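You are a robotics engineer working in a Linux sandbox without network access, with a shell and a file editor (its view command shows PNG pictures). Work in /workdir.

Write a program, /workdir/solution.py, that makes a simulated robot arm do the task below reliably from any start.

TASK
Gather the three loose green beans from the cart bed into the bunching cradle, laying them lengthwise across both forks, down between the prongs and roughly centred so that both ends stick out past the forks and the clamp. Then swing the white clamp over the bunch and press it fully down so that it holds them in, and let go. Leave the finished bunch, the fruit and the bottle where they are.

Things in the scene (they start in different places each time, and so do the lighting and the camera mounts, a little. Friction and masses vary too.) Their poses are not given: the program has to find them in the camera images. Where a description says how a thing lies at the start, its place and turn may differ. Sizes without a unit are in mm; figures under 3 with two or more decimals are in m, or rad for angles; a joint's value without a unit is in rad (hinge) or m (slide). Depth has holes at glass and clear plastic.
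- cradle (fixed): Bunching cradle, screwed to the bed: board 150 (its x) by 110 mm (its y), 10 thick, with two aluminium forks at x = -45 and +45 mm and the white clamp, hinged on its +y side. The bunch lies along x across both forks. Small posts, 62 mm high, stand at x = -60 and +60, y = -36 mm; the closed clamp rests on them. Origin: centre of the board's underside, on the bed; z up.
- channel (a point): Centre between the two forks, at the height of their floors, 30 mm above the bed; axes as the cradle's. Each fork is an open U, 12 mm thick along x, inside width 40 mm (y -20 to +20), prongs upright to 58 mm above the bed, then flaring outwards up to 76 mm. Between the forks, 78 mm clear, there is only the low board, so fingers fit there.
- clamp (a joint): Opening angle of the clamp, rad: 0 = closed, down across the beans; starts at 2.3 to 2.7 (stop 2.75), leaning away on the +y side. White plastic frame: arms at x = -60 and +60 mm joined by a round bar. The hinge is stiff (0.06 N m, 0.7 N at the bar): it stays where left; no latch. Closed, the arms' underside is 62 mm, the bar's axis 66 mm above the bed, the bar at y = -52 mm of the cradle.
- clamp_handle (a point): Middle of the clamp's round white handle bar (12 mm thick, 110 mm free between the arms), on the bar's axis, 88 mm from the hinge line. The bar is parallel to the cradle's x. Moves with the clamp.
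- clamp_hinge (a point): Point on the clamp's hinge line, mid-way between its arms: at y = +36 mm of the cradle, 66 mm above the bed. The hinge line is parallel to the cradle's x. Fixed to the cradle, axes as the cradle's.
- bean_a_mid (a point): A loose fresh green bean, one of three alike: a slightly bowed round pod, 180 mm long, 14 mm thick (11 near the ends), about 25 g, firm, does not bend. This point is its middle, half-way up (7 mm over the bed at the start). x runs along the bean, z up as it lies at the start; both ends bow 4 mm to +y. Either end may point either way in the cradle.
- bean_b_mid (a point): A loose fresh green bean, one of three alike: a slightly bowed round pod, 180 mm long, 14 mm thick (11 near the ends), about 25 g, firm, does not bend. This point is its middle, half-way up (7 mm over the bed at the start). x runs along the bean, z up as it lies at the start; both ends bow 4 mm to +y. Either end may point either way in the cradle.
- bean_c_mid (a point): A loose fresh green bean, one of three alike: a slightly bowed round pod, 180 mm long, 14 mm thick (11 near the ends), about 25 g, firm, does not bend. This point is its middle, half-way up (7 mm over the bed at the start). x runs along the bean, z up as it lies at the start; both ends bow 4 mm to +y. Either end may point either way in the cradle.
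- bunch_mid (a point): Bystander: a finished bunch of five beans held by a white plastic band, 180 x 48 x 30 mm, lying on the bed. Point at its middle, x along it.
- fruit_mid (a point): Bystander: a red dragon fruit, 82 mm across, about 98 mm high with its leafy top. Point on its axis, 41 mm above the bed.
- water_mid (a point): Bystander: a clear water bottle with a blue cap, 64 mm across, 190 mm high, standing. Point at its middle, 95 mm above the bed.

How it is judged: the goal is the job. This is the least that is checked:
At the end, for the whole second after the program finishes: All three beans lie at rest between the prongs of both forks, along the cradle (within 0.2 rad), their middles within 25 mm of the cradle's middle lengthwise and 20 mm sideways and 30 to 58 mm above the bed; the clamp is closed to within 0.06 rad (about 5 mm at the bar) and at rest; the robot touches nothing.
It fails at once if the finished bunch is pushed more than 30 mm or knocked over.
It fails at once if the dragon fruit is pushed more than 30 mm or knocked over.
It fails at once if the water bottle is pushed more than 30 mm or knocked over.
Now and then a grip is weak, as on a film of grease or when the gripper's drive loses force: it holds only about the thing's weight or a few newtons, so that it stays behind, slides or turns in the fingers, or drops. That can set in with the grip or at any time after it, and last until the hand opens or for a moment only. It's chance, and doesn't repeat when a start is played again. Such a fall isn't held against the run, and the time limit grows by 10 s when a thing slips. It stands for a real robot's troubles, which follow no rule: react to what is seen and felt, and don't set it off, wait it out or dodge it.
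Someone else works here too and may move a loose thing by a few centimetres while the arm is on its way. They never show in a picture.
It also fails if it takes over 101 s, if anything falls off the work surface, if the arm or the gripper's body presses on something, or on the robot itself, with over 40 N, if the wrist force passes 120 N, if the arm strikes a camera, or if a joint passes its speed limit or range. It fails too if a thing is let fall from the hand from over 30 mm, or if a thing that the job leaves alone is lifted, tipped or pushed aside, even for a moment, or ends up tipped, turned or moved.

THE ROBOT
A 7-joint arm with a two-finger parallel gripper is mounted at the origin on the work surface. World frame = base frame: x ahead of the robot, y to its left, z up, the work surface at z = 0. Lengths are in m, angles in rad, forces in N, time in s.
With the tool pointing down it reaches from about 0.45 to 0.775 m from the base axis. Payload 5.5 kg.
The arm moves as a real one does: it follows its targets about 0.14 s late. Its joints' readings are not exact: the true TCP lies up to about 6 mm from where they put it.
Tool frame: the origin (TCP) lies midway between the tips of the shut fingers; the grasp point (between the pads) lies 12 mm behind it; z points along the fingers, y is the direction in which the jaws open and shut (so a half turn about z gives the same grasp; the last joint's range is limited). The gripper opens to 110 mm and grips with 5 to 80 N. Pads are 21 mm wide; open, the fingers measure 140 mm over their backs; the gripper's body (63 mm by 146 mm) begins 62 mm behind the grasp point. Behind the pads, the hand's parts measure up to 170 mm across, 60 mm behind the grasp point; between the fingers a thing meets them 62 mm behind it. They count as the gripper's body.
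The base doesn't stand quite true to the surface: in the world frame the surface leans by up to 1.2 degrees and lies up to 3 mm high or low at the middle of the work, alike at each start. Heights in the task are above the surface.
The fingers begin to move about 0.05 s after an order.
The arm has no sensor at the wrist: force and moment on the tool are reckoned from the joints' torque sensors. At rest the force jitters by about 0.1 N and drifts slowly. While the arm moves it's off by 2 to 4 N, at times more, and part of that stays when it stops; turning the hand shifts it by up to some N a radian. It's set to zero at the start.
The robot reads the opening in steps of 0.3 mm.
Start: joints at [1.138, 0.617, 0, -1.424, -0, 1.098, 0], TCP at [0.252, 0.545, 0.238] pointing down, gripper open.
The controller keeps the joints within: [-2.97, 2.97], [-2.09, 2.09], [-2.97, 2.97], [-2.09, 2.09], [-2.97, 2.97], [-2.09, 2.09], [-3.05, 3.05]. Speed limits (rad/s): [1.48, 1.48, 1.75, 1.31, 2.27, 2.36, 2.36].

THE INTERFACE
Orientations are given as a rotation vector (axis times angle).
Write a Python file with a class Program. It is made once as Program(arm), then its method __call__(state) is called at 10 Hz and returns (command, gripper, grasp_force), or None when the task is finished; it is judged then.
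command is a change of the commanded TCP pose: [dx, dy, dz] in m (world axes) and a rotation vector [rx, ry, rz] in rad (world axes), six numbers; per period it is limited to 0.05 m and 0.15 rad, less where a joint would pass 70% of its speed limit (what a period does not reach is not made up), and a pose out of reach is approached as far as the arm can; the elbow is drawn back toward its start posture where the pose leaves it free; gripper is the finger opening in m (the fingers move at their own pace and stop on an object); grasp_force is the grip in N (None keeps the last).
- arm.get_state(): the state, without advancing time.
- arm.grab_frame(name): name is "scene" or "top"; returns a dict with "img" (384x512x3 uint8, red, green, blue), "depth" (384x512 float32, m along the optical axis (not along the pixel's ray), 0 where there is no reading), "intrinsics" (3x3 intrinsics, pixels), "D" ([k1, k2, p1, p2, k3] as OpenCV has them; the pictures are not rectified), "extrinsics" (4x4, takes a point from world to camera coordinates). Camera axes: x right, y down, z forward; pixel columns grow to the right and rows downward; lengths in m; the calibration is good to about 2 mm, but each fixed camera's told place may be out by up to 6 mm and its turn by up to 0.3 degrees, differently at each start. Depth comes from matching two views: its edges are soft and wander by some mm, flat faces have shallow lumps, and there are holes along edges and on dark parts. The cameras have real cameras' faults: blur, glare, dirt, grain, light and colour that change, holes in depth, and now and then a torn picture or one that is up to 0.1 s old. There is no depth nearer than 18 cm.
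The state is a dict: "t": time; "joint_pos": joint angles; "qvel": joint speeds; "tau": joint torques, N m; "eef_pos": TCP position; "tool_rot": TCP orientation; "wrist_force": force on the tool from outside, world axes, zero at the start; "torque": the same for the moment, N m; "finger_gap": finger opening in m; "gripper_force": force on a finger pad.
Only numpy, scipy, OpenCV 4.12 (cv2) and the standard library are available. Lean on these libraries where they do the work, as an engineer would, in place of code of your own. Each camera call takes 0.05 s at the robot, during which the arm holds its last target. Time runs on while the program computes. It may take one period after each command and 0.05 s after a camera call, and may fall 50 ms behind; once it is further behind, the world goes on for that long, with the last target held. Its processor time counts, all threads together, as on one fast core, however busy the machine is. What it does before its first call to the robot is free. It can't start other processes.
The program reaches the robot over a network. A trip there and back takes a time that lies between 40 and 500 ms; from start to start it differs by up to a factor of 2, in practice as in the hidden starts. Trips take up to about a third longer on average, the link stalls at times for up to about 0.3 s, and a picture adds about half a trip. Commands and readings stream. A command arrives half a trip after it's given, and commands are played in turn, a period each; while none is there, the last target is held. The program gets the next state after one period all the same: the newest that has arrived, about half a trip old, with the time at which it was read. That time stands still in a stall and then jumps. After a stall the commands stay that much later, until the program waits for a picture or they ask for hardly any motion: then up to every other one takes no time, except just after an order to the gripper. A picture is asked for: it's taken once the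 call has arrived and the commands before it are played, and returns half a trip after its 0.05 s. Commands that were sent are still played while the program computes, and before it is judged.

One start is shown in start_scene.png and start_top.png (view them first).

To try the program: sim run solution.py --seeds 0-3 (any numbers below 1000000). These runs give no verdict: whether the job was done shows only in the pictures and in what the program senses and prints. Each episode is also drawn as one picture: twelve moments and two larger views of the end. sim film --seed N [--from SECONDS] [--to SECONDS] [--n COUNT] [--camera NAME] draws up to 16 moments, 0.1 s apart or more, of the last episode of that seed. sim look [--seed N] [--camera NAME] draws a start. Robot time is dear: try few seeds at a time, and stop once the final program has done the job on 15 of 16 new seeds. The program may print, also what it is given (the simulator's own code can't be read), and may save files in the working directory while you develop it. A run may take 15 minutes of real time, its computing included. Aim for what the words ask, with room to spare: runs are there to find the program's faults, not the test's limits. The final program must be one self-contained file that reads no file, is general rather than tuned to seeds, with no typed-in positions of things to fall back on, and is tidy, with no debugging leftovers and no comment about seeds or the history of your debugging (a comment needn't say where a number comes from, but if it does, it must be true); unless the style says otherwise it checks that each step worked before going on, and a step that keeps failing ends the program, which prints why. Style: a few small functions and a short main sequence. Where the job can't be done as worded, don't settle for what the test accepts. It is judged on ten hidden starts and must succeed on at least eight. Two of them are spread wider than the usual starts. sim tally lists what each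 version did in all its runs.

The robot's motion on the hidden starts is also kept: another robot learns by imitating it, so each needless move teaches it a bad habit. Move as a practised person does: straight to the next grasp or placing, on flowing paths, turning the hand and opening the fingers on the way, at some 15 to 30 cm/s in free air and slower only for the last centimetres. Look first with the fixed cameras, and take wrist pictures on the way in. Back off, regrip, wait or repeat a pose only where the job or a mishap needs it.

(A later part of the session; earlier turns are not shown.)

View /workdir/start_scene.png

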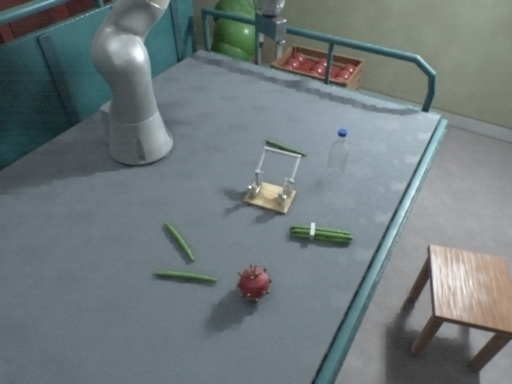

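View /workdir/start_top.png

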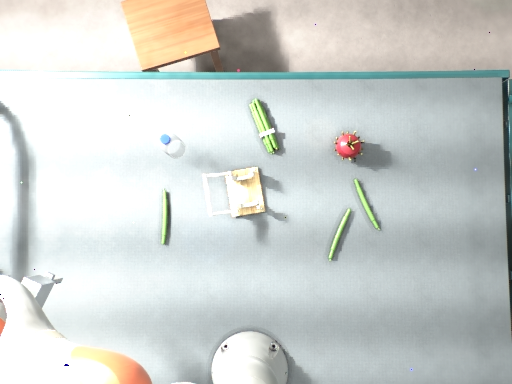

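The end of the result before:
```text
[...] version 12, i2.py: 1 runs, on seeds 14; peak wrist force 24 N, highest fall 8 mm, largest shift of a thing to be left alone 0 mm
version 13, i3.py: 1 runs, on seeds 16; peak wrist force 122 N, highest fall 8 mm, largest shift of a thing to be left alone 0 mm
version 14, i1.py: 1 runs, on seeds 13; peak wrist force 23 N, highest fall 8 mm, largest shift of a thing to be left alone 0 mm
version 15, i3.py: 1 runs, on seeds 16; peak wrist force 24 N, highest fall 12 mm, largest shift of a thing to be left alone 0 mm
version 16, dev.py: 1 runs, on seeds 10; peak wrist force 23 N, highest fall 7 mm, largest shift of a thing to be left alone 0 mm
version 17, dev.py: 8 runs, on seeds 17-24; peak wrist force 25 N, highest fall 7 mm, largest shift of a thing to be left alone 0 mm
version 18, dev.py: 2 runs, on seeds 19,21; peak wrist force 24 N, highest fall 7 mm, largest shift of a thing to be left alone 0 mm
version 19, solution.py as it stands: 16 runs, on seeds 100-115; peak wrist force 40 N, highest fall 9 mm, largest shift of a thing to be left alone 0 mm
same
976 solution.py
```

```bash
cd /workdir && sim film --seed 108 --from 18 --to 21 --n 16; sim film --seed 111 --from 18.2 --to 21.2 --n 16; sim film --seed 113 --from 3.6 --to 6.6 --n 16
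```

```text
picture: /workdir/pics/part_4_108.png
picture: /workdir/pics/part_5_111.png
picture: /workdir/pics/part_6_113.png
```

```bash
cd /workdir && python3 -c "
import cv2,numpy as np
rows=[]
for f,(cx,cy) in (('part_4_108',(.30,.74)),('part_5_111',(.33,.66)),('part_6_113',(.52,.36))):
    im=cv2.imread('pics/%s.png'%f);print(im.shape)
    w=im.shape[1]//4;h=w*3//4
    t=[]
    for i in range(16):
        c=im[(i//4)*h:(i//4+1)*h,(i%4)*w:(i%4+1)*w]
        r=int(w*.12);x,y=int(cx*w),int(cy*h)
        t.append(cv2.resize(c[y-r:y+r,x-r:x+r],(220,220),interpolation=cv2.INTER_CUBIC))
    rows+= [np.hstack(t[:8]),np.hstack(t[8:])]
cv2.imwrite('pics/z.png',np.vstack(rows))"
```

View /workdir/pics/z.png

```text
(900, 1200, 3)
(900, 1200, 3)
(900, 1200, 3)
```

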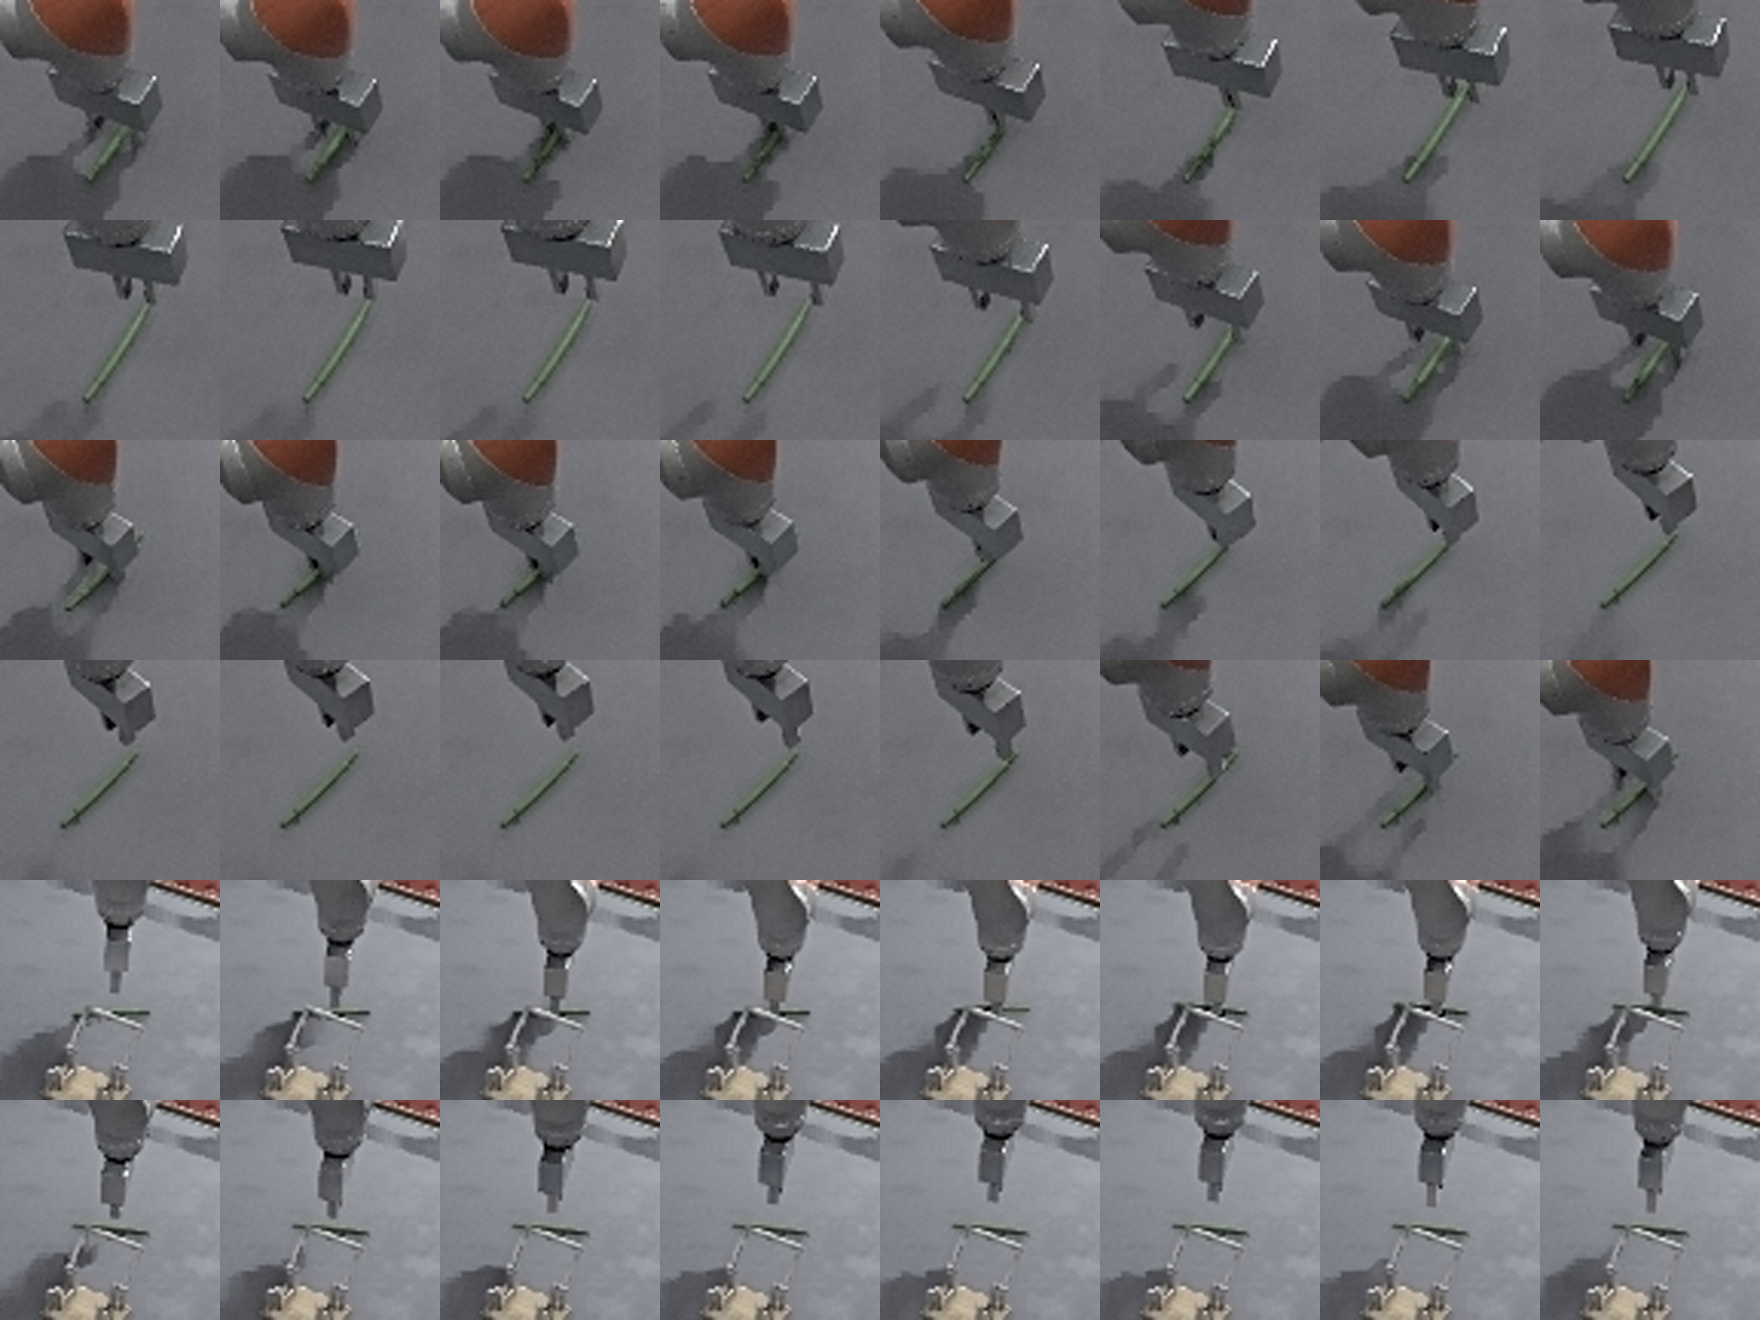

